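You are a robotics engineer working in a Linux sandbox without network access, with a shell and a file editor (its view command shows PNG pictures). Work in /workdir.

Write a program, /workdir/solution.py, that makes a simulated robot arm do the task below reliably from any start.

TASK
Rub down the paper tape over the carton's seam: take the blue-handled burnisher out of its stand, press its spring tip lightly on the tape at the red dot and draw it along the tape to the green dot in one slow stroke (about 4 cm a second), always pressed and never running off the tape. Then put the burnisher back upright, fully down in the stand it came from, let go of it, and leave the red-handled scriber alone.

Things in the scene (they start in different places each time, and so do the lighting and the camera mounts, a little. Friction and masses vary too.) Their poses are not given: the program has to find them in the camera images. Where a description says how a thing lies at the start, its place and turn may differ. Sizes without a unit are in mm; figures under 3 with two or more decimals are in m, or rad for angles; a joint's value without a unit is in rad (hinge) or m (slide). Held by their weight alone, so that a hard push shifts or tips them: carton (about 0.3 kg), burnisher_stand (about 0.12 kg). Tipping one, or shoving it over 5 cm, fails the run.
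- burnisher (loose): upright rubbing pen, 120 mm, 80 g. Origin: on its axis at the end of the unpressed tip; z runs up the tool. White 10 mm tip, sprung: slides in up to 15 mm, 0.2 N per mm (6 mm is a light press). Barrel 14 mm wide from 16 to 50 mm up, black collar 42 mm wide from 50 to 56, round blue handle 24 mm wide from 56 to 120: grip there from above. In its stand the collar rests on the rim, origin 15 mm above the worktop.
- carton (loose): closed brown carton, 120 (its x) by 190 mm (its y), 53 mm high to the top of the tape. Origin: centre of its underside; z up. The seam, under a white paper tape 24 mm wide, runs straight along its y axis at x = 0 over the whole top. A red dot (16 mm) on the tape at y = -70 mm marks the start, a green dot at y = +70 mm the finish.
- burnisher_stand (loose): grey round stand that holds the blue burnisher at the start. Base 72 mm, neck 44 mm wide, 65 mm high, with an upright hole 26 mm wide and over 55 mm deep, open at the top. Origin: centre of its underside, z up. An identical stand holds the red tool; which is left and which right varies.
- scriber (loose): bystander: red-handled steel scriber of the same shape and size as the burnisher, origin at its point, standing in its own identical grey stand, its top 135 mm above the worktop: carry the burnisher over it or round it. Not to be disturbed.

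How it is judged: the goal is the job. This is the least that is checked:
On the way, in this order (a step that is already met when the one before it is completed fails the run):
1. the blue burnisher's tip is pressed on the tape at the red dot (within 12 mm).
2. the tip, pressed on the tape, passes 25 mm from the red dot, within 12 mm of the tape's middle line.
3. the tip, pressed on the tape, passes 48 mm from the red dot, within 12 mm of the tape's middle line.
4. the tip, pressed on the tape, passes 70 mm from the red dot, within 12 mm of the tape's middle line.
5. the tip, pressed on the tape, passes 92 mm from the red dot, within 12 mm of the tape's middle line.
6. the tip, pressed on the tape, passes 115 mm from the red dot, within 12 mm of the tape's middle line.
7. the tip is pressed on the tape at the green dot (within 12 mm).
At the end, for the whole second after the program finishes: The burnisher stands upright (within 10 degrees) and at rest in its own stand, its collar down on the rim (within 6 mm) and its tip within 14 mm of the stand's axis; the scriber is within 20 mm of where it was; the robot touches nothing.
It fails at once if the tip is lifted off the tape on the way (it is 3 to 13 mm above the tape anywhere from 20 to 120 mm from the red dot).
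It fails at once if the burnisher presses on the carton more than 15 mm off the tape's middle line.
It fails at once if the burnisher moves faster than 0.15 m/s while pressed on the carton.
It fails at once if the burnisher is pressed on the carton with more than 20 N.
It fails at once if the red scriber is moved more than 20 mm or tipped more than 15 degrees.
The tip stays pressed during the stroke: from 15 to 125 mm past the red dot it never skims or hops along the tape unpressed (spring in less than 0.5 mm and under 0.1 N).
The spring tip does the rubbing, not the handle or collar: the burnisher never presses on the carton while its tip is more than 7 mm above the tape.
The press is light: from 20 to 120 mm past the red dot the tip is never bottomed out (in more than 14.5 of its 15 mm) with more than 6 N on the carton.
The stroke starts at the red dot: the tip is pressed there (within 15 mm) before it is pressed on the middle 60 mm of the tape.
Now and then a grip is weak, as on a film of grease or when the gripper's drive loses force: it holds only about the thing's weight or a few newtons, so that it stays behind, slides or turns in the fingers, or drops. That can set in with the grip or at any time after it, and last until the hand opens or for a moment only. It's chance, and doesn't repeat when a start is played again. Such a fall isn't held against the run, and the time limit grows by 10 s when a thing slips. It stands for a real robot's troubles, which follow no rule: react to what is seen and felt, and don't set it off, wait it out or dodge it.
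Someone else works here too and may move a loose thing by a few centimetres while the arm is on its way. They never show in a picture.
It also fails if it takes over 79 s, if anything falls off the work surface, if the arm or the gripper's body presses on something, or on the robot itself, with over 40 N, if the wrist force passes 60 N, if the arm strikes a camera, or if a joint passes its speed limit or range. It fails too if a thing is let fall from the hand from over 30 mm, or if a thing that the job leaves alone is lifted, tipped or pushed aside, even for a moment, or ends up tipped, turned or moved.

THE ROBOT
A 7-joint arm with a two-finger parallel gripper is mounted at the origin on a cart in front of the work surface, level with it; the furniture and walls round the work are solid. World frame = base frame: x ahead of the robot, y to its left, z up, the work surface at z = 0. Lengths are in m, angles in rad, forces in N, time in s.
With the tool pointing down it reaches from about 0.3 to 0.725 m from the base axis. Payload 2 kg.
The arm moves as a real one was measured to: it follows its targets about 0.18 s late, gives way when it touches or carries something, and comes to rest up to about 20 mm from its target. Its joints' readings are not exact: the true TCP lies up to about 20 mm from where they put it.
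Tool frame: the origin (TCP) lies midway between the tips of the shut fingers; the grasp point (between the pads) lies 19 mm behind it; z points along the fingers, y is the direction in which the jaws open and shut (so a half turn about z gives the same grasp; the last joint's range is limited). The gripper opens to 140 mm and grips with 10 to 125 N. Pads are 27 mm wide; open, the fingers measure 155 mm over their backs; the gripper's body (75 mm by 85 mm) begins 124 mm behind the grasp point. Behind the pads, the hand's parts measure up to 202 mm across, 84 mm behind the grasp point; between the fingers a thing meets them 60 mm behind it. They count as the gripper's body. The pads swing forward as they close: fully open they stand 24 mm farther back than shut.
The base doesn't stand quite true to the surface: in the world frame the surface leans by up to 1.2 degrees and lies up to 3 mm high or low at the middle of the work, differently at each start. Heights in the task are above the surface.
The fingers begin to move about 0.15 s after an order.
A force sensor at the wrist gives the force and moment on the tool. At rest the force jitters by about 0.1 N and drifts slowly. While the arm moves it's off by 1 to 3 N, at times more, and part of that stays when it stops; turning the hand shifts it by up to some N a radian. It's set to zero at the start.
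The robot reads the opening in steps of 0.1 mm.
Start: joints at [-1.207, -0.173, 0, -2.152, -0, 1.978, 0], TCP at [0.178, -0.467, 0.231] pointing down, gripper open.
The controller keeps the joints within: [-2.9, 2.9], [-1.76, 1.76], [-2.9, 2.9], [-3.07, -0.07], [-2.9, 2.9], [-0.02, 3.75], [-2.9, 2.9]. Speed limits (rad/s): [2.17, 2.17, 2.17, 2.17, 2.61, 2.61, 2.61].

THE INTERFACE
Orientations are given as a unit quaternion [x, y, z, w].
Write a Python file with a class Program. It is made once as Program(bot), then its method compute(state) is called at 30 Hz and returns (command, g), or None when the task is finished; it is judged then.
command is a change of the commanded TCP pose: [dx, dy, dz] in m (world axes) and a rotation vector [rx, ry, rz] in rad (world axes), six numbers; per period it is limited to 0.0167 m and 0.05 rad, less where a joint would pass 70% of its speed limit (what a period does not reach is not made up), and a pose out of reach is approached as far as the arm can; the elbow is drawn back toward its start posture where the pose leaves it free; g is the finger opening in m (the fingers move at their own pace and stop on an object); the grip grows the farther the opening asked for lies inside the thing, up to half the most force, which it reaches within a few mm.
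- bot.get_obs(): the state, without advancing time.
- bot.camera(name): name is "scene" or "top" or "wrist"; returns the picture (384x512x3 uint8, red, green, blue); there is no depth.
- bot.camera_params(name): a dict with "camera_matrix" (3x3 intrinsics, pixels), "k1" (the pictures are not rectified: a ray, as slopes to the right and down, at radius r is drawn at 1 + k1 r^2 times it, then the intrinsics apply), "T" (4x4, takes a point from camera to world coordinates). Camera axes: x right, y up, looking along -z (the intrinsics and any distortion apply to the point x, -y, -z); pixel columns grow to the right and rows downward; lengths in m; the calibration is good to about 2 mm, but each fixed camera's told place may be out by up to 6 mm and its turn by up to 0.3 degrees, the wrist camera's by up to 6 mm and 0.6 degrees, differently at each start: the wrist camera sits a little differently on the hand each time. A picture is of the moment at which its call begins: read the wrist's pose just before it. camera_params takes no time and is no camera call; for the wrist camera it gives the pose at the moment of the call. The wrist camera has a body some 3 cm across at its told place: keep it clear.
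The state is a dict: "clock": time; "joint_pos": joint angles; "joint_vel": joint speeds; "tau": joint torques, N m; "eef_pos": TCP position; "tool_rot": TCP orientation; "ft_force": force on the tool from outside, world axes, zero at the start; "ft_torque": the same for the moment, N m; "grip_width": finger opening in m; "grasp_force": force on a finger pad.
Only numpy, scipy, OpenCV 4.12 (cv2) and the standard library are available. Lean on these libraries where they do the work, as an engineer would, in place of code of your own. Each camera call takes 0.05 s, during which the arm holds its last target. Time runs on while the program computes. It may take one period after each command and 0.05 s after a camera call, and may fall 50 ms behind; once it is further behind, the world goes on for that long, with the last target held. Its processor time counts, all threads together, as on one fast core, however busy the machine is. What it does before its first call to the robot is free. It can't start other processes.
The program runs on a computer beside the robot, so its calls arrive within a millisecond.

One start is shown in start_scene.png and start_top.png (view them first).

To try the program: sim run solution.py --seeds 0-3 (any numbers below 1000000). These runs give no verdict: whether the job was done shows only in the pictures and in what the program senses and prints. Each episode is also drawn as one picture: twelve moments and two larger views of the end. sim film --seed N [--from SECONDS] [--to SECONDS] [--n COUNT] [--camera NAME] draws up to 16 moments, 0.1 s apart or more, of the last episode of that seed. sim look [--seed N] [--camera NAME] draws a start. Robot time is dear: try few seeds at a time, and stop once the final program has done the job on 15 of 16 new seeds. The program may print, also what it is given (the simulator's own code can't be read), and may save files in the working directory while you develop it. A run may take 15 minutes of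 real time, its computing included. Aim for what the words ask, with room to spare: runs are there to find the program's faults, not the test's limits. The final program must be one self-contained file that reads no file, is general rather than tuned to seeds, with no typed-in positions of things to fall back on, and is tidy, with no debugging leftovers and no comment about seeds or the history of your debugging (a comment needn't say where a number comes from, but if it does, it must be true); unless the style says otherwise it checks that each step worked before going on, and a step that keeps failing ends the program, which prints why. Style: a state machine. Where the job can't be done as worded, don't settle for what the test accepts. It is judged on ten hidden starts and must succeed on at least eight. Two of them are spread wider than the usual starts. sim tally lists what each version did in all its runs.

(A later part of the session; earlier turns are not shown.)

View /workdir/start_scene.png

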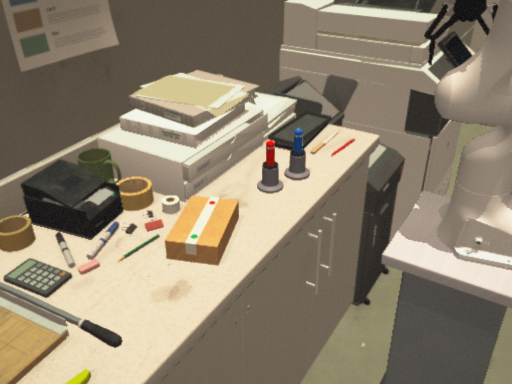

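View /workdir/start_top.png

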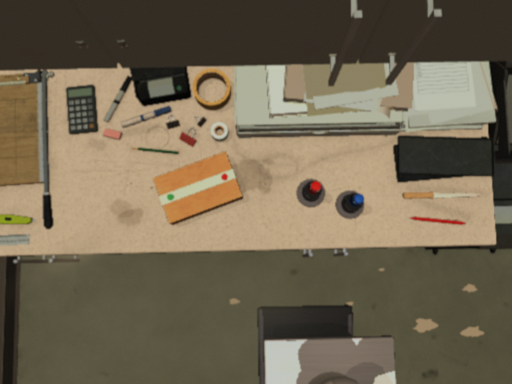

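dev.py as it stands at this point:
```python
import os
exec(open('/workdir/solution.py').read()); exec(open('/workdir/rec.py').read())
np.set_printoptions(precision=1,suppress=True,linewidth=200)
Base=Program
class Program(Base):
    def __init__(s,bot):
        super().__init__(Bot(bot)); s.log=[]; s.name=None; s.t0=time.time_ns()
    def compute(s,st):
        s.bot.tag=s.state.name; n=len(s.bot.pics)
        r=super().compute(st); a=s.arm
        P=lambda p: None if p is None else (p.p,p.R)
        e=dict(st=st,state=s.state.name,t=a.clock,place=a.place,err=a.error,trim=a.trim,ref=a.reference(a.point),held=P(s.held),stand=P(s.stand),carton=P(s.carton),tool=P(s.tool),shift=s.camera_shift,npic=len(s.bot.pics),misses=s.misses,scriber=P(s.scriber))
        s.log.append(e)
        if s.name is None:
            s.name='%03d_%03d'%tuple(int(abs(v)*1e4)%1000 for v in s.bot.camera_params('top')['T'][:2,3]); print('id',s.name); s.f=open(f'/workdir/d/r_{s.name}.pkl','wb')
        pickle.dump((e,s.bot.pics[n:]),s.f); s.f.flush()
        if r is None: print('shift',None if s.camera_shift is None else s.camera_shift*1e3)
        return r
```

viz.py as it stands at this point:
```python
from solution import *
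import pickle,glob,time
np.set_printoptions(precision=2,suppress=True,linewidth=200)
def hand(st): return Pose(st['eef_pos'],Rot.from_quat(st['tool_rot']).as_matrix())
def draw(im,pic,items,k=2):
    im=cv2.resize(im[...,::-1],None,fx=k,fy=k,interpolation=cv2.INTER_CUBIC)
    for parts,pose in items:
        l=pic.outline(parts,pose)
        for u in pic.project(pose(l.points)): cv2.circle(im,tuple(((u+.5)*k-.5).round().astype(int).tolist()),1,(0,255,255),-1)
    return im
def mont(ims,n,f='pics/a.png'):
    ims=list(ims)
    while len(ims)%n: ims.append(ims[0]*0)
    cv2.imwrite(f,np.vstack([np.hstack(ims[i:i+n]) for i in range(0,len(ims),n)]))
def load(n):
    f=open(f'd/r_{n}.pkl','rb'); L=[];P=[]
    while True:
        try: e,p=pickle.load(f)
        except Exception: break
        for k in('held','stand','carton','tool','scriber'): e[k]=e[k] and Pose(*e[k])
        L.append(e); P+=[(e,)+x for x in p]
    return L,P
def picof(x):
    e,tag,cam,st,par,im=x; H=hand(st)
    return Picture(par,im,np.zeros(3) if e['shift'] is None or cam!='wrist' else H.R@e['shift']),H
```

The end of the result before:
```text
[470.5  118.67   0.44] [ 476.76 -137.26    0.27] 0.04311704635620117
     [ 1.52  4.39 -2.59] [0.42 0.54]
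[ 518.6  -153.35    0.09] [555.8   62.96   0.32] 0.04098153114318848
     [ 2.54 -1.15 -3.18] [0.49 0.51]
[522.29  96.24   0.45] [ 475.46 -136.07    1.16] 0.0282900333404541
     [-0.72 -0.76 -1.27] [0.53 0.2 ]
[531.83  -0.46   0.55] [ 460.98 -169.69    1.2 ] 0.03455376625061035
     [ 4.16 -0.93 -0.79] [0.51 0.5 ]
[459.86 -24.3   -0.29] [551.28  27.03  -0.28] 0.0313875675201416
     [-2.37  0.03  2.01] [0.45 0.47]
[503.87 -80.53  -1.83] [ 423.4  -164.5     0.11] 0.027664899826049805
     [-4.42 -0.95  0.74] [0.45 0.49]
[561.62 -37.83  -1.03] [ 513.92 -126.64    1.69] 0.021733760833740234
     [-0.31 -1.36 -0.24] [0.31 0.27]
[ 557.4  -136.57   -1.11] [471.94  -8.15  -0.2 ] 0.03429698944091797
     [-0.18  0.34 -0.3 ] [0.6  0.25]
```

```bash
cd /workdir; sim run dev.py --seeds 0-2
```

```text
seed 0: ran (24.98 s)
  peaks (forces smoothed over 0.04 s; joint_speed as a share of its limit): {'wrist_N': 7.18, 'joint_speed': 0.29}
  printed:
      0.0 s  SURVEY
    id 586_573
      0.1 s  APPROACH
      2.3 s  GRASP
      4.6 s  LIFT
      5.8 s  CARRY
     10.8 s  PRESS
     12.3 s  pressed with 0.9 N
     12.3 s  STROKE
     17.1 s  BRING_BACK
     22.2 s  the wrist camera does not show the empty stand
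     22.2 s  BRING_BACK
     22.7 s  the wrist camera does not show the empty stand
     22.7 s  BRING_BACK
     23.2 s  the wrist camera does not show the empty stand
     23.2 s  BRING_BACK
     23.7 s  the wrist camera does not show the empty stand
     23.7 s  giving up in BRING_BACK: the wrist camera does not show the empty stand (4 times)
    shift [-2.9  1.1  5.4]
seed 1: ran (22.97 s)
  peaks (forces smoothed over 0.04 s; joint_speed as a share of its limit): {'wrist_N': 4.2, 'joint_speed': 0.35}
  printed:
      0.0 s  SURVEY
    id 802_632
      0.1 s  APPROACH
      2.8 s  GRASP
      5.2 s  LIFT
      6.3 s  CARRY
      8.2 s  PRESS
      9.6 s  pressed with 1.6 N
      9.6 s  STROKE
     14.4 s  BRING_BACK
     17.4 s  INSERT
     19.5 s  tip in stand [ 2.7  0.8 15.1]
     19.5 s  RELEASE
     21.7 s  giving up in RELEASE: the burnisher is not seen standing in its stand
    shift [-1.9 -4.4  4.2]
seed 2: ran (23.82 s)
  peaks (forces smoothed over 0.04 s; joint_speed as a share of its limit): {'wrist_N': 4.59, 'joint_speed': 0.34}; upsets: ['carton was moved 19 mm at 7.2 s']
  printed:
      0.0 s  SURVEY
    id 393_351
      0.1 s  APPROACH
      2.6 s  GRASP
      5.1 s  LIFT
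      6.2 s  CARRY
      9.0 s  PRESS
     10.3 s  pressed with 1.1 N
     10.3 s  STROKE
     15.2 s  BRING_BACK
     18.5 s  INSERT
     20.8 s  tip in stand [ 2.5 -0.2 15. ]
     20.8 s  RELEASE
     22.5 s  done: the tape is rubbed down and the burnisher is back in its stand
    shift [-4.1  0.7  1.3]
seed 0 drawn, picture: /workdir/pics/film_14_0.png
seed 1 drawn, picture: /workdir/pics/film_14_1.png
seed 2 drawn, picture: /workdir/pics/film_14_2.png
3 run
```

```bash
cd /workdir; cat > show.py <<'E'
from viz import *
import sys
ims=[]
for a in sys.argv[1:]:
    n,*ts=a.split(':');L,P=load(n)
    for t in ts:
        x=min((x for x in P if x[2]=='wrist'),key=lambda x:abs(x[3]['clock']-float(t)));p,H=picof(x);e=x[0]
        it=[(STAND,e['stand']),(CARTON,e['carton'])]+([(TOOL,H*e['held'])] if e['held'] else [(TOOL[:2],e['tool'])] if e['tool'] else [])
        im=draw(x[-1],p,it)[60:660,170:870].copy();cv2.putText(im,f"{n} {x[3]['clock']:.1f} {x[1]}",(5,20),0,.7,(0,0,255),2);ims.append(im)
mont(ims,3)
E
cat > trace.py <<'E'
from viz import *
import sys
np.set_printoptions(precision=1,suppress=True,linewidth=220,formatter={'float':'{:6.1f}'.format})
L,P=load(sys.argv[1]);a,b=map(float,sys.argv[2:4]);last=0
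for e in L:
    if a<=e['t']<=b and e['npic']!=last:
        st=e['st'];s=f"{e['t']:5.2f} {e['state'][:6]:6} err{e['err']*1e3} F{st['ft_force']} g{st['grip_width']*1e3:.1f}/{st['grasp_force']:.0f} "
        o=e['carton'] if e['state'] in('CARRY','PRESS','STROKE') else e['stand']
        s+=f"rel{o.inv()(e['place'])*1e3} obj{o.p*1e3}"
        if e['held']: s+=f" held{e['held'].p*1e3} {np.degrees(np.arcsin(e['held'].axis[:2]))} {e['misses']}"
        print(s)
    last=e['npic']
E
python3 show.py 586_573:2.3:4.5:14:22.5 802_632:17.3:19.4:21.3 393_351:10.2:22.4; python3 trace.py 586_573 2 23; python3 trace.py 802_632 8 23
```

View /workdir/pics/a.png

```text
 2.20 APPROA err[   6.1    1.8    0.8] F[  -0.3    0.8   -0.7] g60.0/0 rel[  -6.3   -1.6  209.2] obj[ 518.6 -153.4    0.1]
 2.28 GRASP  err[  11.3  -13.1  -46.9] F[  -0.4    0.5   -0.2] g60.0/0 rel[ -11.0   12.8  211.6] obj[ 527.6 -167.3   -3.1]
 2.50 GRASP  err[   7.8  -12.7  -44.4] F[  -0.7    0.6   -0.4] g60.0/0 rel[  -7.5   12.4  209.1] obj[ 527.4 -167.2   -2.7]
 2.72 GRASP  err[   2.4   -4.1  -30.0] F[  -0.5    0.2    0.7] g60.0/0 rel[  -2.0    4.0  194.6] obj[ 527.0 -166.6   -2.2]
 2.93 GRASP  err[  -0.5    1.1  -60.4] F[  -0.1   -1.0   -0.5] g60.0/0 rel[   1.0   -1.7  164.8] obj[ 527.2 -165.5   -2.1]
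 3.15 GRASP  err[  -1.7    1.1  -48.7] F[   0.1    0.3   -0.7] g60.0/0 rel[   2.3   -1.6  153.1] obj[ 527.0 -164.9   -1.8]
 3.37 GRASP  err[  -2.8    1.6  -43.3] F[   0.2   -0.8    0.8] g60.0/0 rel[   3.3   -2.2  147.7] obj[ 526.9 -164.7   -1.4]
 3.58 GRASP  err[   0.1    1.9  -19.7] F[   0.0    0.2   -1.1] g60.0/0 rel[   0.4   -2.2  124.0] obj[ 527.0 -163.9   -0.9]
 3.80 GRASP  err[   0.2    1.2   -0.3] F[  -0.6    0.1   -1.1] g60.0/0 rel[   0.3   -1.3  104.7] obj[ 527.1 -163.2   -1.2]
 4.55 GRASP  err[  -1.0   -0.3    1.9] F[  -0.3   -0.0   -0.8] g22.5/61 rel[   2.9    0.2   15.0] obj[ 527.1 -163.2   -1.2] held[ -25.1    0.0   64.8] [  16.2   -0.7] 0
 4.63 LIFT   err[  -0.4    0.7   73.0] F[  -0.2   -0.0   -0.9] g22.5/61 rel[   2.8   -0.0   15.8] obj[ 527.1 -163.2   -1.2] held[ -24.8    0.3   64.1] [  15.8   -0.8] 0
 4.85 LIFT   err[  -1.3    1.4   71.1] F[  -0.7   -0.1   -2.1] g22.5/61 rel[   3.9   -0.7   17.3] obj[ 527.1 -163.2   -1.2] held[ -24.8    0.2   64.4] [  15.8   -0.8] 0
 5.07 LIFT   err[  -2.9    3.1   58.9] F[  -0.0   -0.6   -2.1] g22.5/61 rel[   5.6   -2.7   29.5] obj[ 527.1 -163.2   -1.2] held[ -24.7    0.1   64.8] [  15.9   -0.8] 0
 5.28 LIFT   err[  -0.9    2.0   38.5] F[  -0.2   -0.7   -1.4] g22.5/61 rel[   3.7   -1.8   50.6] obj[ 527.1 -163.2   -1.2] held[ -24.4    0.2   64.6] [  15.5   -0.8] 0
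 5.50 LIFT   err[  -0.8    1.5   21.8] F[  -0.7   -0.2   -0.8] g22.5/61 rel[   3.6   -1.5   67.0] obj[ 527.1 -163.2   -1.2] held[ -24.2    0.3   64.6] [  15.5   -0.8] 0
 5.72 LIFT   err[  -0.4    1.8    9.4] F[   0.1   -0.0   -1.1] g22.5/61 rel[   3.3   -1.7   79.5] obj[ 527.1 -163.2   -1.2] held[ -24.1    0.2   64.5] [  15.4   -0.8] 0
 5.80 CARRY  err[  -0.9    1.7    4.0] F[  -0.2   -0.5   -0.7] g22.5/61 rel[ 173.5 -346.8   86.8] obj[ 501.3  222.6   -3.2] held[ -23.8    0.1   64.7] [  15.2   -0.8] 0
 6.02 CARRY  err[   0.1   -1.0   68.0] F[   0.0   -0.2   -0.6] g22.5/61 rel[ 173.1 -345.8   93.9] obj[ 501.3  222.6   -3.2] held[ -23.9    0.1   64.8] [  15.3   -0.7] 0
 6.23 CARRY  err[   2.4   -1.0   59.4] F[  -0.9    0.1   -2.3] g22.5/61 rel[ 171.1 -346.7  102.8] obj[ 501.3  222.6   -3.2] held[ -23.8    0.2   64.6] [  15.2   -0.8] 0
 6.45 CARRY  err[  -0.3    1.4   22.7] F[  -0.7   -0.1   -2.5] g22.5/61 rel[ 174.5 -347.8  139.3] obj[ 501.3  222.6   -3.2] held[ -23.8    0.1   64.7] [  15.1   -0.7] 0
 6.67 CARRY  err[ -58.0  322.6   -6.5] F[  -0.5    0.1    0.4] g22.5/61 rel[ 175.8 -346.8  168.6] obj[ 501.3  222.6   -3.2] held[ -23.8    0.3   64.7] [  15.1   -0.8] 0
 6.88 CARRY  err[ -57.3  313.1   -7.2] F[  -0.2   -1.3   -0.8] g22.5/61 rel[ 171.6 -338.0  169.1] obj[ 501.3  222.6   -3.2] held[ -23.8    0.2   64.8] [  15.2   -0.8] 0
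 7.10 CARRY  err[ -55.1  280.2   -4.5] F[  -0.2   -1.9   -0.8] g22.5/61 rel[ 156.9 -308.5  166.5] obj[ 501.3  222.6   -3.2] held[ -24.0    0.2   64.9] [  15.3   -0.8] 0
 7.32 CARRY  err[ -47.5  239.4   -7.2] F[  -0.8    1.0   -1.1] g22.5/61 rel[ 134.5 -273.6  169.7] obj[ 501.3  222.6   -3.2] held[ -23.9    0.2   64.4] [  15.1   -0.8] 0
 7.53 CARRY  err[ -39.3  208.9   -7.2] F[  -0.5   -0.1   -1.1] g22.5/61 rel[ 115.6 -248.5  169.2] obj[ 501.3  222.6   -3.2] held[ -23.8    0.2   64.5] [  15.1   -0.7] 0
 7.75 CARRY  err[ -33.6  173.0   -4.8] F[  -0.6    0.0   -2.1] g22.5/61 rel[  96.5 -217.6  166.9] obj[ 501.3  222.6   -3.2] held[ -23.8    0.3   64.4] [  15.0   -0.8] 0
 7.97 CARRY  err[ -27.2  137.5   -5.0] F[  -0.6    1.4   -0.4] g22.5/61 rel[  76.9 -187.0  167.3] obj[ 501.3  222.6   -3.2] held[ -24.0    0.3   64.1] [  15.2   -0.8] 0
 8.18 CARRY  err[ -20.3  104.1   -4.8] F[  -0.8   -0.9   -1.0] g22.5/61 rel[  58.2 -158.5  166.7] obj[ 501.3  222.6   -3.2] held[ -24.0    0.1   64.2] [  15.2   -0.7] 0
 8.40 CARRY  err[ -12.7   68.2   -1.7] F[  -1.1   -1.4   -0.6] g22.5/61 rel[  37.5 -128.4  163.6] obj[ 501.3  222.6   -3.2] held[ -24.2    0.1   64.4] [  15.4   -0.7] 0
 8.62 CARRY  err[  -3.6   34.9    0.7] F[   0.2   -0.7   -2.4] g22.5/61 rel[  16.2 -101.1  161.1] obj[ 501.3  222.6   -3.2] held[ -24.5    0.2   64.5] [  15.8   -0.8] 0
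 8.83 CARRY  err[   2.9    6.4  -76.6] F[   0.7    0.3   -1.2] g22.5/61 rel[  -0.3  -77.1  164.7] obj[ 501.3  222.6   -3.2] held[ -24.5    0.3   64.4] [  15.7   -0.8] 0
 9.05 CARRY  err[   5.4   -3.6  -74.3] F[  -1.0   -0.3   -0.0] g22.5/61 rel[  -6.3  -68.8  162.1] obj[ 501.3  222.6   -3.2] held[ -24.5    0.3   64.6] [  15.8   -0.9] 0
 9.27 CARRY  err[   5.4   -1.1  -53.7] F[  -1.0   -0.7   -0.4] g22.5/61 rel[  -5.5  -71.0  141.7] obj[ 501.3  222.6   -3.2] held[ -24.6    0.3   64.6] [  15.9   -0.9] 0
 9.48 CARRY  err[   4.2    0.2  -16.2] F[  -0.2    0.6   -0.4] g22.5/61 rel[  -3.8  -71.6  104.5] obj[ 501.3  222.6   -3.2] held[ -24.4    0.2   64.4] [  15.7   -0.8] 0
 9.63 CARRY  err[   7.1    9.8    6.2] F[  -0.4   -0.2   -2.5] g22.5/61 rel[  -3.0  -81.9   82.2] obj[ 504.8  232.9    3.0] held[ -24.4    0.3   64.8] [  15.8   -0.8] 0
 9.85 CARRY  err[   5.4    6.7  -17.3] F[  -0.5   -0.5   -1.7] g22.5/61 rel[  -1.9  -77.9   82.5] obj[ 504.6  233.1    2.9] held[ -24.4    0.3   64.4] [  15.5   -0.8] 0
10.07 CARRY  err[   0.7   -0.5  -22.1] F[  -0.5    0.5   -0.8] g22.5/61 rel[  -0.2  -69.4   87.1] obj[ 504.5  232.8    3.5] held[ -24.4    0.2   64.5] [  15.7   -0.8] 0
10.28 CARRY  err[   1.5    0.7  -13.4] F[  -1.3    0.5   -0.4] g22.5/61 rel[  -0.8  -70.9   78.4] obj[ 504.6  233.2    3.0] held[ -24.4    0.2   65.0] [  15.8   -0.8] 0
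10.50 CARRY  err[   1.5    1.2    2.3] F[  -0.7    0.4   -2.0] g22.5/61 rel[  -1.0  -71.7   62.8] obj[ 504.3  233.7    3.0] held[ -24.6    0.2   65.3] [  16.0   -0.8] 0
10.72 CARRY  err[   1.7   -0.2    4.1] F[  -0.2   -0.5   -0.6] g22.5/61 rel[  -1.8  -70.6   61.0] obj[ 504.1  233.7    3.1] held[ -24.2    0.3   64.5] [  15.5   -0.9] 0
10.93 PRESS  err[  -0.5   -2.1    1.5] F[  -0.5    0.1   -0.7] g22.5/61 rel[  -0.4  -67.9   63.5] obj[ 504.1  233.7    3.1] held[ -24.2    0.3   64.5] [  15.5   -0.8] 0
11.15 PRESS  err[  -0.6   -1.1  -18.1] F[  -0.5   -0.3   -1.4] g22.5/61 rel[   0.6  -68.4   64.1] obj[ 504.1  233.6    3.2] held[ -24.3    0.4   64.5] [  15.5   -0.9] 0
11.37 PRESS  err[  -1.1   -0.7  -18.6] F[  -0.9   -0.3   -1.5] g22.5/61 rel[   1.3  -68.5   64.5] obj[ 504.1  233.6    3.2] held[ -24.4    0.4   64.7] [  15.7   -0.9] 0
11.58 PRESS  err[   0.2    1.7  -16.0] F[  -0.5   -0.1   -0.8] g22.5/61 rel[   0.9  -71.3   62.0] obj[ 504.1  233.7    3.1] held[ -24.6    0.3   65.1] [  16.0   -0.9] 0
11.80 PRESS  err[   1.6    2.1   -6.9] F[  -0.4   -0.9   -1.0] g22.5/61 rel[  -0.5  -72.4   52.9] obj[ 504.0  234.0    2.9] held[ -24.6    0.2   65.5] [  16.1   -0.8] 0
12.02 PRESS  err[   1.2    1.4   -0.1] F[  -0.3   -0.2   -1.0] g22.5/61 rel[  -0.6  -71.7   46.1] obj[ 503.8  234.2    3.1] held[ -24.6    0.4   65.0] [  15.9   -0.9] 0
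12.23 PRESS  err[   1.0    1.2    0.4] F[  -0.7   -0.4   -0.3] g22.5/61 rel[  -0.5  -71.5   45.9] obj[ 503.8  234.2    3.1] held[ -24.6    0.3   64.7] [  15.8   -0.9] 0
12.45 STROKE err[   3.5    7.6   -0.1] F[  -1.0   -0.2   -0.2] g22.5/61 rel[  -0.3  -71.0   46.3] obj[ 503.7  234.2    3.1] held[ -24.6    0.3   64.8] [  15.9   -0.9] 0
12.67 STROKE err[   5.4   12.1   -0.7] F[  -0.8   -0.5    0.1] g22.5/61 rel[  -0.4  -67.3   46.9] obj[ 503.7  234.3    3.1] held[ -24.5    0.2   64.8] [  15.8   -0.8] 0
12.88 STROKE err[   4.1    9.5   -0.5] F[  -1.1   -0.6    0.2] g22.5/62 rel[  -0.2  -55.7   46.7] obj[ 503.6  234.4    3.5] held[ -24.2    0.3   64.5] [  15.5   -0.8] 0
13.10 STROKE err[   2.8    7.8    1.4] F[  -0.5   -0.8    0.1] g22.5/62 rel[   0.4  -44.9   44.8] obj[ 503.5  234.4    3.8] held[ -24.3    0.4   64.7] [  15.6   -0.9] 0
13.32 STROKE err[   1.9    7.8    1.0] F[  -1.2   -0.5   -0.4] g22.5/62 rel[   1.3  -35.9   45.1] obj[ 503.4  234.5    4.0] held[ -24.2    0.2   64.6] [  15.5   -0.8] 0
13.53 STROKE err[   2.0    6.4    0.4] F[  -1.2   -0.0   -0.2] g22.5/62 rel[   0.6  -26.0   45.7] obj[ 503.4  234.5    3.9] held[ -24.4    0.4   64.8] [  15.7   -0.9] 0
13.75 STROKE err[   2.8    7.2    0.6] F[  -0.6   -0.7   -0.4] g22.5/62 rel[   0.2  -18.4   45.5] obj[ 503.4  234.5    3.9] held[ -24.3    0.4   64.7] [  15.6   -0.9] 0
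13.97 STROKE err[   3.1    8.4    0.3] F[  -1.2   -1.0   -0.4] g22.5/62 rel[   0.4  -11.0   45.9] obj[ 503.4  234.6    3.9] held[ -24.3    0.3   64.7] [  15.6   -0.9] 0
14.18 STROKE err[   3.5    7.9    0.4] F[  -0.8   -0.3   -0.4] g22.5/62 rel[  -0.2   -1.9   45.7] obj[ 503.5  234.6    4.0] held[ -24.4    0.3   64.9] [  15.7   -0.8] 0
14.40 STROKE err[   3.8    8.3    0.3] F[  -0.5   -0.5   -0.4] g22.5/62 rel[  -0.3    6.2   45.9] obj[ 503.5  234.5    3.9] held[ -24.2    0.3   64.6] [  15.5   -0.8] 0
14.62 STROKE err[   4.0    8.9    0.2] F[  -0.7   -1.0   -0.2] g22.5/62 rel[  -0.2   14.2   46.0] obj[ 503.5  234.5    4.0] held[ -24.5    0.4   64.7] [  15.8   -0.9] 0
14.83 STROKE err[   4.0    8.8    0.4] F[  -0.6   -0.4    0.1] g22.5/62 rel[  -0.3   23.0   45.7] obj[ 503.5  234.5    4.0] held[ -24.4    0.4   64.7] [  15.7   -0.9] 0
15.05 STROKE err[   3.9    9.0    0.2] F[  -1.0   -0.7   -0.7] g22.5/62 rel[  -0.2   31.6   45.9] obj[ 503.5  234.4    4.0] held[ -24.3    0.4   64.6] [  15.6   -0.9] 0
15.27 STROKE err[   4.0    9.0   -0.1] F[  -0.5   -0.6   -0.3] g22.5/62 rel[  -0.2   40.2   46.2] obj[ 503.5  234.4    3.9] held[ -24.3    0.4   64.7] [  15.7   -0.9] 0
15.48 STROKE err[   4.4    8.9   -0.3] F[  -0.5   -0.7   -0.5] g22.5/62 rel[  -0.6   48.7   46.5] obj[ 503.5  234.3    3.9] held[ -24.5    0.5   64.1] [  15.6   -1.0] 0
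15.70 STROKE err[   4.1    8.9   -0.2] F[   0.1   -1.1   -0.6] g22.5/62 rel[  -0.3   57.5   46.3] obj[ 503.5  234.1    3.7] held[ -24.4    0.3   64.5] [  15.6   -0.8] 0
15.92 STROKE err[   1.3    3.3    0.4] F[  -0.5   -0.1   -0.4] g22.5/62 rel[   0.0   66.5   45.7] obj[ 503.5  234.0    3.6] held[ -24.4    0.1   65.0] [  15.7   -0.7] 0
16.13 STROKE err[  -1.4   -1.4    0.8] F[  -0.3   -0.3   -0.1] g22.5/62 rel[   0.7   71.8   45.2] obj[ 503.5  233.9    3.6] held[ -24.1    0.3   65.0] [  15.5   -0.8] 0
16.35 STROKE err[  -1.8   -1.7    1.0] F[  -0.9    0.0   -0.1] g22.5/62 rel[   0.9   72.2   45.0] obj[ 503.5  233.9    3.6] held[ -24.2    0.2   65.1] [  15.6   -0.8] 0
16.57 STROKE err[  -3.0   -1.5   42.8] F[  -1.0    0.4    0.1] g22.5/62 rel[   1.0   72.2   45.0] obj[ 503.5  233.9    3.6] held[ -24.4    0.3   65.1] [  15.7   -0.8] 0
16.78 STROKE err[  -5.0   -0.3   37.2] F[  -0.7    0.7   -1.3] g22.5/62 rel[   3.6   72.0   50.6] obj[ 503.5  233.9    3.6] held[ -24.3    0.3   65.2] [  15.7   -0.8] 0
17.00 STROKE err[  -6.0    0.4   19.1] F[  -0.2   -0.9   -2.0] g22.5/62 rel[   4.9   71.7   68.8] obj[ 503.5  233.9    3.6] held[ -24.7    0.4   65.1] [  16.1   -1.0] 0
17.22 BRING_ err[   1.4   -0.6   68.0] F[  -0.6    0.3   -0.3] g22.5/61 rel[   5.7  462.2   96.3] obj[ 527.1 -163.2   -1.2] held[ -24.3    0.3   65.0] [  15.7   -0.9] 0
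17.43 BRING_ err[   2.3    1.3   57.4] F[  -0.8   -0.5   -2.7] g22.5/61 rel[   4.5  460.1  106.7] obj[ 527.1 -163.2   -1.2] held[ -24.4    0.3   65.0] [  15.8   -0.9] 0
17.65 BRING_ err[  -1.5    2.4   27.7] F[  -0.5    0.5   -3.6] g22.5/61 rel[   8.2  458.9  137.1] obj[ 527.1 -163.2   -1.2] held[ -24.4    0.4   64.3] [  15.7   -0.9] 0
17.87 BRING_ err[ -10.1 -462.0   -4.7] F[  -0.1   -0.3    0.1] g22.5/61 rel[  10.6  461.3  168.8] obj[ 527.1 -163.2   -1.2] held[ -24.4    0.4   64.3] [  15.7   -0.9] 0
18.08 BRING_ err[ -10.6 -455.9   -8.2] F[  -1.0    1.1   -0.4] g22.5/61 rel[  11.1  455.0  172.2] obj[ 527.1 -163.2   -1.2] held[ -24.4    0.5   64.3] [  15.7   -0.9] 0
18.30 BRING_ err[ -10.8 -422.6   -4.4] F[  -1.4    0.1   -2.4] g22.5/61 rel[  11.5  421.9  168.1] obj[ 527.1 -163.2   -1.2] held[ -24.3    0.3   64.5] [  15.5   -0.9] 0
18.52 BRING_ err[  -7.6 -381.8   -8.3] F[  -0.2    0.1   -1.8] g22.5/61 rel[   8.5  381.0  171.4] obj[ 527.1 -163.2   -1.2] held[ -23.9    0.2   64.9] [  15.3   -0.8] 0
18.73 BRING_ err[  -5.9 -349.4   -7.8] F[  -1.2    0.7   -1.0] g22.5/61 rel[   6.4  348.7  171.1] obj[ 527.1 -163.2   -1.2] held[ -23.9    0.2   64.6] [  15.2   -0.7] 0
18.95 BRING_ err[  -5.5 -313.9   -4.6] F[  -0.1    0.8   -1.5] g22.5/61 rel[   5.5  313.0  167.5] obj[ 527.1 -163.2   -1.2] held[ -24.2    0.5   64.4] [  15.5   -1.0] 0
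19.17 BRING_ err[  -4.2 -277.9   -5.7] F[  -1.2   -0.1   -0.3] g22.5/61 rel[   4.7  277.3  167.7] obj[ 527.1 -163.2   -1.2] held[ -24.3    0.4   64.9] [  15.7   -1.0] 0
19.38 BRING_ err[  -2.7 -244.5   -5.0] F[  -1.2   -0.2   -2.1] g22.5/61 rel[   3.2  243.8  167.0] obj[ 527.1 -163.2   -1.2] held[ -24.4    0.4   65.1] [  15.7   -1.0] 0
19.60 BRING_ err[  -1.6 -209.1   -3.3] F[  -0.5    0.2   -1.8] g22.5/61 rel[   2.2  208.4  165.8] obj[ 527.1 -163.2   -1.2] held[ -24.0    0.4   64.6] [  15.3   -0.9] 0
19.82 BRING_ err[  -0.9 -174.6   -3.8] F[  -0.5   -0.1   -0.9] g22.5/61 rel[   1.5  174.0  165.4] obj[ 527.1 -163.2   -1.2] held[ -24.0    0.2   64.6] [  15.3   -0.8] 0
20.03 BRING_ err[   0.1 -140.6   -3.3] F[  -0.2   -0.2   -1.1] g22.5/61 rel[   0.5  139.9  164.4] obj[ 527.1 -163.2   -1.2] held[ -24.0    0.2   64.8] [  15.3   -0.8] 0
20.25 BRING_ err[   1.1 -105.9   -2.3] F[  -0.7    0.0   -0.8] g22.5/61 rel[  -0.6  105.3  163.7] obj[ 527.1 -163.2   -1.2] held[ -23.8    0.2   64.4] [  15.1   -0.7] 0
20.47 BRING_ err[   2.6  -72.2   -2.5] F[   0.1    0.7   -1.3] g22.5/61 rel[  -2.2   71.5  163.1] obj[ 527.1 -163.2   -1.2] held[ -23.9    0.2   64.5] [  15.1   -0.8] 0
20.68 BRING_ err[   5.7  -39.5   -2.2] F[  -0.2   -0.4   -1.8] g22.5/61 rel[  -5.2   38.9  162.1] obj[ 527.1 -163.2   -1.2] held[ -24.0    0.1   65.0] [  15.4   -0.7] 0
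20.90 BRING_ err[   8.8  -11.7   -1.0] F[  -0.4   -0.6   -0.4] g22.5/61 rel[  -8.4   11.1  161.0] obj[ 527.1 -163.2   -1.2] held[ -24.0    0.1   65.1] [  15.4   -0.8] 0
21.12 BRING_ err[   6.9    0.4  -71.7] F[  -0.5   -0.9   -0.8] g22.5/61 rel[  -6.4   -1.2  160.1] obj[ 527.1 -163.2   -1.2] held[ -23.7    0.2   64.7] [  15.1   -0.8] 0
21.33 BRING_ err[   0.5    0.9  -61.7] F[  -0.4    0.9    0.4] g22.5/61 rel[  -0.2   -1.4  150.0] obj[ 527.1 -163.2   -1.2] held[ -23.7    0.2   64.5] [  15.0   -0.7] 0
21.55 BRING_ err[  -0.5    0.7  -27.0] F[   0.0    0.1   -1.0] g22.5/61 rel[   0.6   -0.9  114.8] obj[ 527.1 -163.2   -1.2] held[ -23.8    0.2   64.6] [  15.1   -0.7] 0
21.73 BRING_ err[   3.9    0.9    0.7] F[  -0.6    0.7   -2.4] g22.5/61 rel[  -3.9   -0.8   87.3] obj[ 527.1 -163.2   -1.2] held[ -23.9    0.1   64.7] [  15.2   -0.7] 0
21.88 BRING_ err[   3.4    0.2    5.7] F[   0.4    0.0   -1.8] g22.5/61 rel[  -3.9    0.1   82.3] obj[ 527.1 -163.2   -1.2] held[ -24.2    0.2   64.6] [  15.5   -0.7] 0
22.03 BRING_ err[   0.4   -0.9    3.1] F[  -0.9    0.1   -1.2] g22.5/61 rel[  -0.7    1.0   84.8] obj[ 527.1 -163.2   -1.2] held[ -24.0    0.1   64.7] [  15.4   -0.7] 0
22.22 BRING_ err[  -1.9    0.4    0.4] F[  -0.3    0.2   -1.1] g22.5/61 rel[   2.0   -0.5   87.6] obj[ 527.1 -163.2   -1.2] held[ -23.8    0.3   64.7] [  15.2   -0.9] 0
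22.37 BRING_ err[  -1.5    1.9    0.1] F[  -0.4    0.3   -1.3] g22.5/61 rel[   1.7   -2.0   87.9] obj[ 527.1 -163.2   -1.2] held[ -23.8    0.2   64.7] [  15.2   -0.8] 0
22.55 BRING_ err[  -1.8    1.3   -0.3] F[  -0.5    0.1   -1.0] g22.5/61 rel[   2.1   -1.4   88.1] obj[ 527.1 -163.2   -1.2] held[ -23.8    0.1   64.9] [  15.2   -0.8] 0
22.73 BRING_ err[  -2.6    0.2   -0.5] F[  -0.5   -0.0   -1.4] g22.5/61 rel[   2.5   -0.1   88.5] obj[ 527.1 -163.2   -1.2] held[ -23.9    0.1   64.9] [  15.3   -0.7] 0
22.88 BRING_ err[  -2.4    0.8   -0.7] F[  -0.1    0.3   -1.4] g22.5/61 rel[   2.5   -0.8   88.5] obj[ 527.1 -163.2   -1.2] held[ -23.9    0.1   65.1] [  15.3   -0.7] 0
 8.03 CARRY  err[   0.6    0.4  -10.1] F[   0.1    0.3    0.3] g22.5/62 rel[  -0.6  -70.2   75.1] obj[ 539.0  282.4   -1.1] held[ -24.6   -0.1   61.9] [  15.8   -0.2] 0
 8.25 PRESS  err[   0.4   -0.1    1.4] F[   0.3    1.2   -1.5] g22.5/62 rel[  -0.4  -70.0   64.0] obj[ 539.0  282.4   -1.1] held[ -24.5    0.1   61.6] [  15.6   -0.3] 0
 8.47 PRESS  err[   0.8   -0.7  -16.0] F[  -0.0    0.6   -0.4] g22.5/62 rel[  -0.4  -69.0   62.0] obj[ 538.5  282.8   -1.2] held[ -24.5    0.1   61.8] [  15.7   -0.3] 0
 8.68 PRESS  err[   0.2    0.9  -16.5] F[  -0.2    0.7   -0.5] g22.5/62 rel[  -0.5  -70.8   62.5] obj[ 538.5  282.9   -1.4] held[ -24.5    0.1   61.5] [  15.6   -0.3] 0
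 8.90 PRESS  err[  -0.3    0.4  -16.1] F[  -0.1    0.3   -0.5] g22.5/62 rel[   0.3  -70.4   62.1] obj[ 538.5  282.9   -1.2] held[ -24.5    0.1   61.5] [  15.6   -0.3] 0
 9.12 PRESS  err[  -0.9   -0.4   -9.2] F[   0.3    0.6   -0.5] g22.5/62 rel[   1.0  -69.9   55.2] obj[ 538.4  282.9   -1.1] held[ -24.4    0.0   61.7] [  15.5   -0.3] 0
 9.33 PRESS  err[  -0.6   -0.1   -0.5] F[  -0.1    0.9   -0.0] g22.5/62 rel[   0.6  -70.1   46.5] obj[ 538.2  283.2   -1.1] held[ -24.6   -0.1   62.0] [  15.7   -0.2] 0
 9.55 PRESS  err[  -0.6   -0.2   -0.0] F[  -0.4    0.6    0.7] g22.5/62 rel[   0.7  -70.0   46.1] obj[ 538.2  283.2   -1.1] held[ -24.4   -0.1   62.0] [  15.6   -0.2] 0
 9.77 STROKE err[  -3.2    6.6   -0.2] F[  -0.2    0.5    0.8] g22.5/62 rel[   0.8  -70.0   46.2] obj[ 538.2  283.2   -1.1] held[ -24.4   -0.1   61.9] [  15.6   -0.2] 0
 9.98 STROKE err[  -5.9   11.8   -0.1] F[   0.4   -0.3    0.4] g22.5/62 rel[   1.5  -67.1   46.1] obj[ 538.1  283.2   -0.8] held[ -24.5   -0.1   61.9] [  15.6   -0.2] 0
10.20 STROKE err[  -4.8    9.9   -0.3] F[   0.7   -0.4    1.4] g22.5/62 rel[   1.1  -56.3   46.3] obj[ 538.0  283.4   -0.8] held[ -24.7   -0.0   61.8] [  15.9   -0.2] 0
10.42 STROKE err[  -4.3    8.5    0.6] F[   0.5   -0.2    0.8] g22.5/62 rel[   1.1  -46.1   45.3] obj[ 538.1  283.3   -0.2] held[ -24.5   -0.1   62.0] [  15.6   -0.2] 0
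10.63 STROKE err[  -4.5   10.3    0.4] F[   0.7    0.1    0.4] g22.5/62 rel[   0.7  -39.2   45.6] obj[ 538.1  283.5    0.0] held[ -24.4   -0.1   61.7] [  15.5   -0.2] 0
10.85 STROKE err[  -3.7   10.0    0.5] F[   0.1    0.3    0.5] g22.5/62 rel[  -0.0  -29.9   45.4] obj[ 538.1  283.6    0.2] held[ -24.4   -0.1   61.7] [  15.5   -0.2] 0
11.07 STROKE err[  -2.6    9.7    0.9] F[   0.3   -0.1    0.6] g22.5/62 rel[  -0.9  -20.7   45.1] obj[ 538.1  283.8    0.3] held[ -24.5   -0.1   61.9] [  15.7   -0.2] 0
11.28 STROKE err[  -2.0   10.9    0.7] F[   0.3   -0.1    0.7] g22.5/62 rel[  -1.9  -13.0   45.3] obj[ 538.1  284.0    0.4] held[ -24.7   -0.0   61.6] [  15.8   -0.3] 0
11.50 STROKE err[  -1.2   11.0    0.3] F[   0.6   -0.6    0.3] g22.5/62 rel[  -2.7   -4.1   45.7] obj[ 538.1  284.2    0.6] held[ -24.7   -0.1   61.3] [  15.8   -0.2] 0
11.72 STROKE err[  -1.6   10.2   -0.7] F[  -0.2   -0.8    0.1] g22.5/62 rel[  -2.0    5.2   46.7] obj[ 538.1  284.3    0.6] held[ -24.5   -0.0   61.8] [  15.7   -0.2] 0
11.93 STROKE err[  -2.3   10.2   -0.5] F[  -0.0    0.1    0.8] g22.5/62 rel[  -1.4   13.7   46.5] obj[ 538.1  284.6    0.8] held[ -24.5   -0.0   61.9] [  15.6   -0.2] 0
12.15 STROKE err[  -3.3    9.8    0.2] F[   0.9    0.2   -0.3] g22.5/62 rel[  -0.3   22.3   45.9] obj[ 538.1  284.7    0.8] held[ -24.4   -0.1   62.0] [  15.6   -0.2] 0
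12.37 STROKE err[  -4.1    8.9   -0.2] F[   0.5   -0.4    0.2] g22.5/62 rel[   0.7   31.6   46.1] obj[ 538.0  284.8    1.0] held[ -24.3   -0.1   62.1] [  15.5   -0.2] 0
12.58 STROKE err[  -3.8    9.0    0.2] F[   0.1   -0.1    0.9] g22.5/62 rel[   0.4   40.2   45.8] obj[ 538.0  284.9    1.1] held[ -24.5   -0.1   62.2] [  15.7   -0.2] 0
12.80 STROKE err[  -4.3    9.1   -0.0] F[  -0.3   -0.6    0.9] g22.5/62 rel[   0.9   48.7   46.0] obj[ 538.0  285.1    1.2] held[ -24.3   -0.0   62.1] [  15.5   -0.2] 0
13.02 STROKE err[  -4.2    8.8   -0.4] F[   0.5    0.2    0.7] g22.5/62 rel[   0.9   57.6   46.3] obj[ 538.0  285.2    1.2] held[ -24.5   -0.0   62.2] [  15.7   -0.3] 0
13.23 STROKE err[  -1.9    3.2   -0.5] F[   0.2    0.3    0.6] g22.5/62 rel[   0.7   66.3   46.5] obj[ 538.0  285.2    1.0] held[ -24.6   -0.1   62.5] [  15.8   -0.2] 0
13.45 STROKE err[   0.1   -1.7   -0.7] F[   0.3    0.1    0.5] g22.5/62 rel[   0.5   71.6   46.7] obj[ 538.1  285.2    0.8] held[ -24.5   -0.0   62.1] [  15.7   -0.2] 0
13.67 STROKE err[  -0.0   -1.5   -0.6] F[  -0.0    0.9    0.6] g22.5/62 rel[   0.5   71.3   46.6] obj[ 538.1  285.2    0.8] held[ -24.4   -0.1   62.0] [  15.6   -0.2] 0
13.88 STROKE err[  -1.0   -0.8   41.3] F[   0.1    0.9    0.3] g22.5/62 rel[   0.8   70.8   46.4] obj[ 538.1  285.2    0.8] held[ -24.5   -0.1   62.2] [  15.7   -0.2] 0
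14.10 STROKE err[  -3.8   -1.5   37.7] F[  -0.2   -0.0   -0.0] g22.5/62 rel[   3.7   70.4   50.3] obj[ 538.1  285.2    0.8] held[ -24.5   -0.1   62.2] [  15.7   -0.2] 0
14.32 STROKE err[  -5.9   -0.9   22.7] F[   0.0    0.2   -1.1] g22.5/62 rel[   5.4   69.0   65.2] obj[ 538.1  285.2    0.8] held[ -24.8   -0.0   62.2] [  15.9   -0.2] 0
14.53 BRING_ err[ -28.7 -242.8    3.5] F[  -0.4    1.1   -1.0] g22.5/62 rel[  29.0  242.9   87.4] obj[ 489.2  108.4    0.8] held[ -24.5    0.0   62.1] [  15.7   -0.3] 0
14.75 BRING_ err[ -28.8 -239.5   -2.1] F[   0.3    1.6   -0.1] g22.5/62 rel[  28.8  239.4   92.7] obj[ 489.2  108.4    0.8] held[ -24.6    0.0   62.1] [  15.8   -0.3] 0
14.97 BRING_ err[ -25.9 -211.3    4.9] F[   0.1    2.0   -1.1] g22.5/62 rel[  25.7  211.4   85.8] obj[ 489.2  108.4    0.8] held[ -24.7   -0.1   61.8] [  15.7   -0.2] 0
15.18 BRING_ err[ -22.5 -171.6    1.6] F[   0.0    0.2   -1.1] g22.5/62 rel[  22.8  171.7   88.2] obj[ 489.2  108.4    0.8] held[ -24.5   -0.1   62.1] [  15.7   -0.2] 0
15.40 BRING_ err[ -15.9 -136.8   -0.8] F[   0.8    0.3   -0.3] g22.5/62 rel[  15.9  136.7   90.5] obj[ 489.2  108.4    0.8] held[ -24.5    0.1   62.0] [  15.7   -0.3] 0
15.62 BRING_ err[  -9.4 -101.1    1.5] F[  -0.7    1.2   -1.3] g22.5/62 rel[   9.5  101.1   87.3] obj[ 489.2  108.4    0.8] held[ -24.5    0.0   62.3] [  15.8   -0.3] 0
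15.83 BRING_ err[  -8.1  -65.8    1.0] F[   0.4    1.0   -1.9] g22.5/62 rel[   7.8   65.7   88.1] obj[ 489.2  108.4    0.8] held[ -24.7   -0.0   61.9] [  15.9   -0.3] 0
16.05 BRING_ err[  -3.7  -31.8    0.1] F[   0.6   -0.1   -0.4] g22.5/62 rel[   3.8   31.8   88.4] obj[ 489.2  108.4    0.8] held[ -24.6   -0.0   61.8] [  15.8   -0.2] 0
16.27 BRING_ err[   0.1   -3.8   -0.4] F[  -0.8    0.0   -1.2] g22.5/62 rel[   0.1    3.8   88.4] obj[ 489.2  108.4    0.8] held[ -24.5    0.0   61.9] [  15.7   -0.3] 0
16.35 BRING_ err[   1.5    0.5  -12.6] F[   0.1    0.3   -0.7] g22.5/62 rel[  -1.5   -0.7   87.6] obj[ 489.7  107.1    1.7] held[ -24.6   -0.0   62.0] [  15.8   -0.3] 0
16.57 BRING_ err[   3.6    1.4  -10.6] F[  -0.2    0.3   -0.5] g22.5/62 rel[  -3.5   -1.5   85.6] obj[ 489.5  107.0    2.0] held[ -24.5   -0.1   61.9] [  15.7   -0.2] 0
16.78 BRING_ err[   4.5    0.1   -3.8] F[  -0.2    0.9   -0.6] g22.5/62 rel[  -4.5   -0.1   78.8] obj[ 489.4  107.2    2.3] held[ -24.5   -0.1   62.0] [  15.7   -0.2] 0
17.00 BRING_ err[   3.5   -0.3    1.5] F[  -0.0    0.6   -0.6] g22.5/62 rel[  -3.5    0.3   73.5] obj[ 489.5  107.5    1.9] held[ -24.4   -0.1   61.9] [  15.6   -0.2] 0
17.22 BRING_ err[   3.3    0.7    2.3] F[  -0.0    0.6   -0.7] g22.5/62 rel[  -3.3   -0.7   72.7] obj[ 489.4  107.5    2.0] held[ -24.5   -0.0   62.1] [  15.7   -0.3] 0
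17.43 INSERT err[   1.9   -0.6  -53.7] F[   0.0    0.5   -1.4] g22.5/62 rel[  -1.6    0.1   74.7] obj[ 489.4  107.5    1.9] held[ -24.4   -0.1   61.9] [  15.6   -0.2] 0
17.65 INSERT err[   1.0   -1.3  -53.6] F[  -0.2    0.6   -0.3] g22.5/62 rel[  -0.7    0.8   74.6] obj[ 489.5  107.5    1.5] held[ -24.5   -0.1   61.9] [  15.6   -0.2] 0
17.87 INSERT err[  -2.2   -1.1  -44.0] F[   0.3    0.8   -0.6] g22.5/62 rel[   2.4    0.7   65.0] obj[ 489.3  107.6    1.7] held[ -24.5   -0.2   62.1] [  15.7   -0.1] 0
18.08 INSERT err[  -1.3    0.0  -27.3] F[   0.2    1.2   -1.1] g22.5/62 rel[   1.5   -0.3   48.3] obj[ 489.1  108.0    1.8] held[ -24.5   -0.1   62.1] [  15.7   -0.2] 0
18.30 INSERT err[  -0.6    0.2  -17.3] F[   0.3    0.4   -0.4] g22.5/62 rel[   0.7   -0.4   38.3] obj[ 488.8  108.3    2.0] held[ -24.8   -0.1   61.9] [  15.8   -0.2] 0
18.52 INSERT err[  -1.5   -0.3   -8.7] F[   0.1    0.4   -0.1] g22.5/62 rel[   1.5    0.2   29.7] obj[ 488.8  108.3    2.0] held[ -24.6   -0.1   62.0] [  15.7   -0.2] 0
18.73 INSERT err[   0.3   -0.0   -6.2] F[   0.2    0.0   -0.9] g22.5/62 rel[  -0.3   -0.1   19.2] obj[ 488.8  108.3    2.0] held[ -24.7   -0.0   62.0] [  15.8   -0.2] 0
18.95 INSERT err[   0.5   -0.1   -3.8] F[   0.2    0.3   -0.8] g22.5/62 rel[  -0.4    0.1   16.7] obj[ 488.8  108.3    2.0] held[ -24.6   -0.0   62.1] [  15.7   -0.2] 0
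19.17 INSERT err[  -0.7   -0.5   -3.1] F[   0.0    0.1   -0.8] g22.5/62 rel[   0.8    0.4   16.2] obj[ 488.8  108.3    2.0] held[ -24.5   -0.0   62.0] [  15.7   -0.2] 0
19.38 INSERT err[  -2.7   -0.7   -2.1] F[  -0.3    0.2    1.7] g22.5/62 rel[   2.4    0.7   15.2] obj[ 488.8  108.3    2.0] held[ -24.7   -0.2   61.9] [  15.7   -0.2] 0
21.23 RELEAS err[  -2.3   -1.5    3.6] F[   0.1    0.6   -0.5] g60.0/0 rel[   3.2   -0.9  178.7] obj[ 488.8  108.3    2.0]
21.38 RELEAS err[  -1.7   -1.1   -0.1] F[   0.2    0.8    0.4] g60.0/0 rel[   2.6   -1.3  182.5] obj[ 488.8  108.3    2.0]
21.53 RELEAS err[  -1.6   -0.7   -0.4] F[   0.0    0.6   -0.1] g60.0/0 rel[   2.4   -1.8  182.7] obj[ 488.8  108.3    2.0]
```

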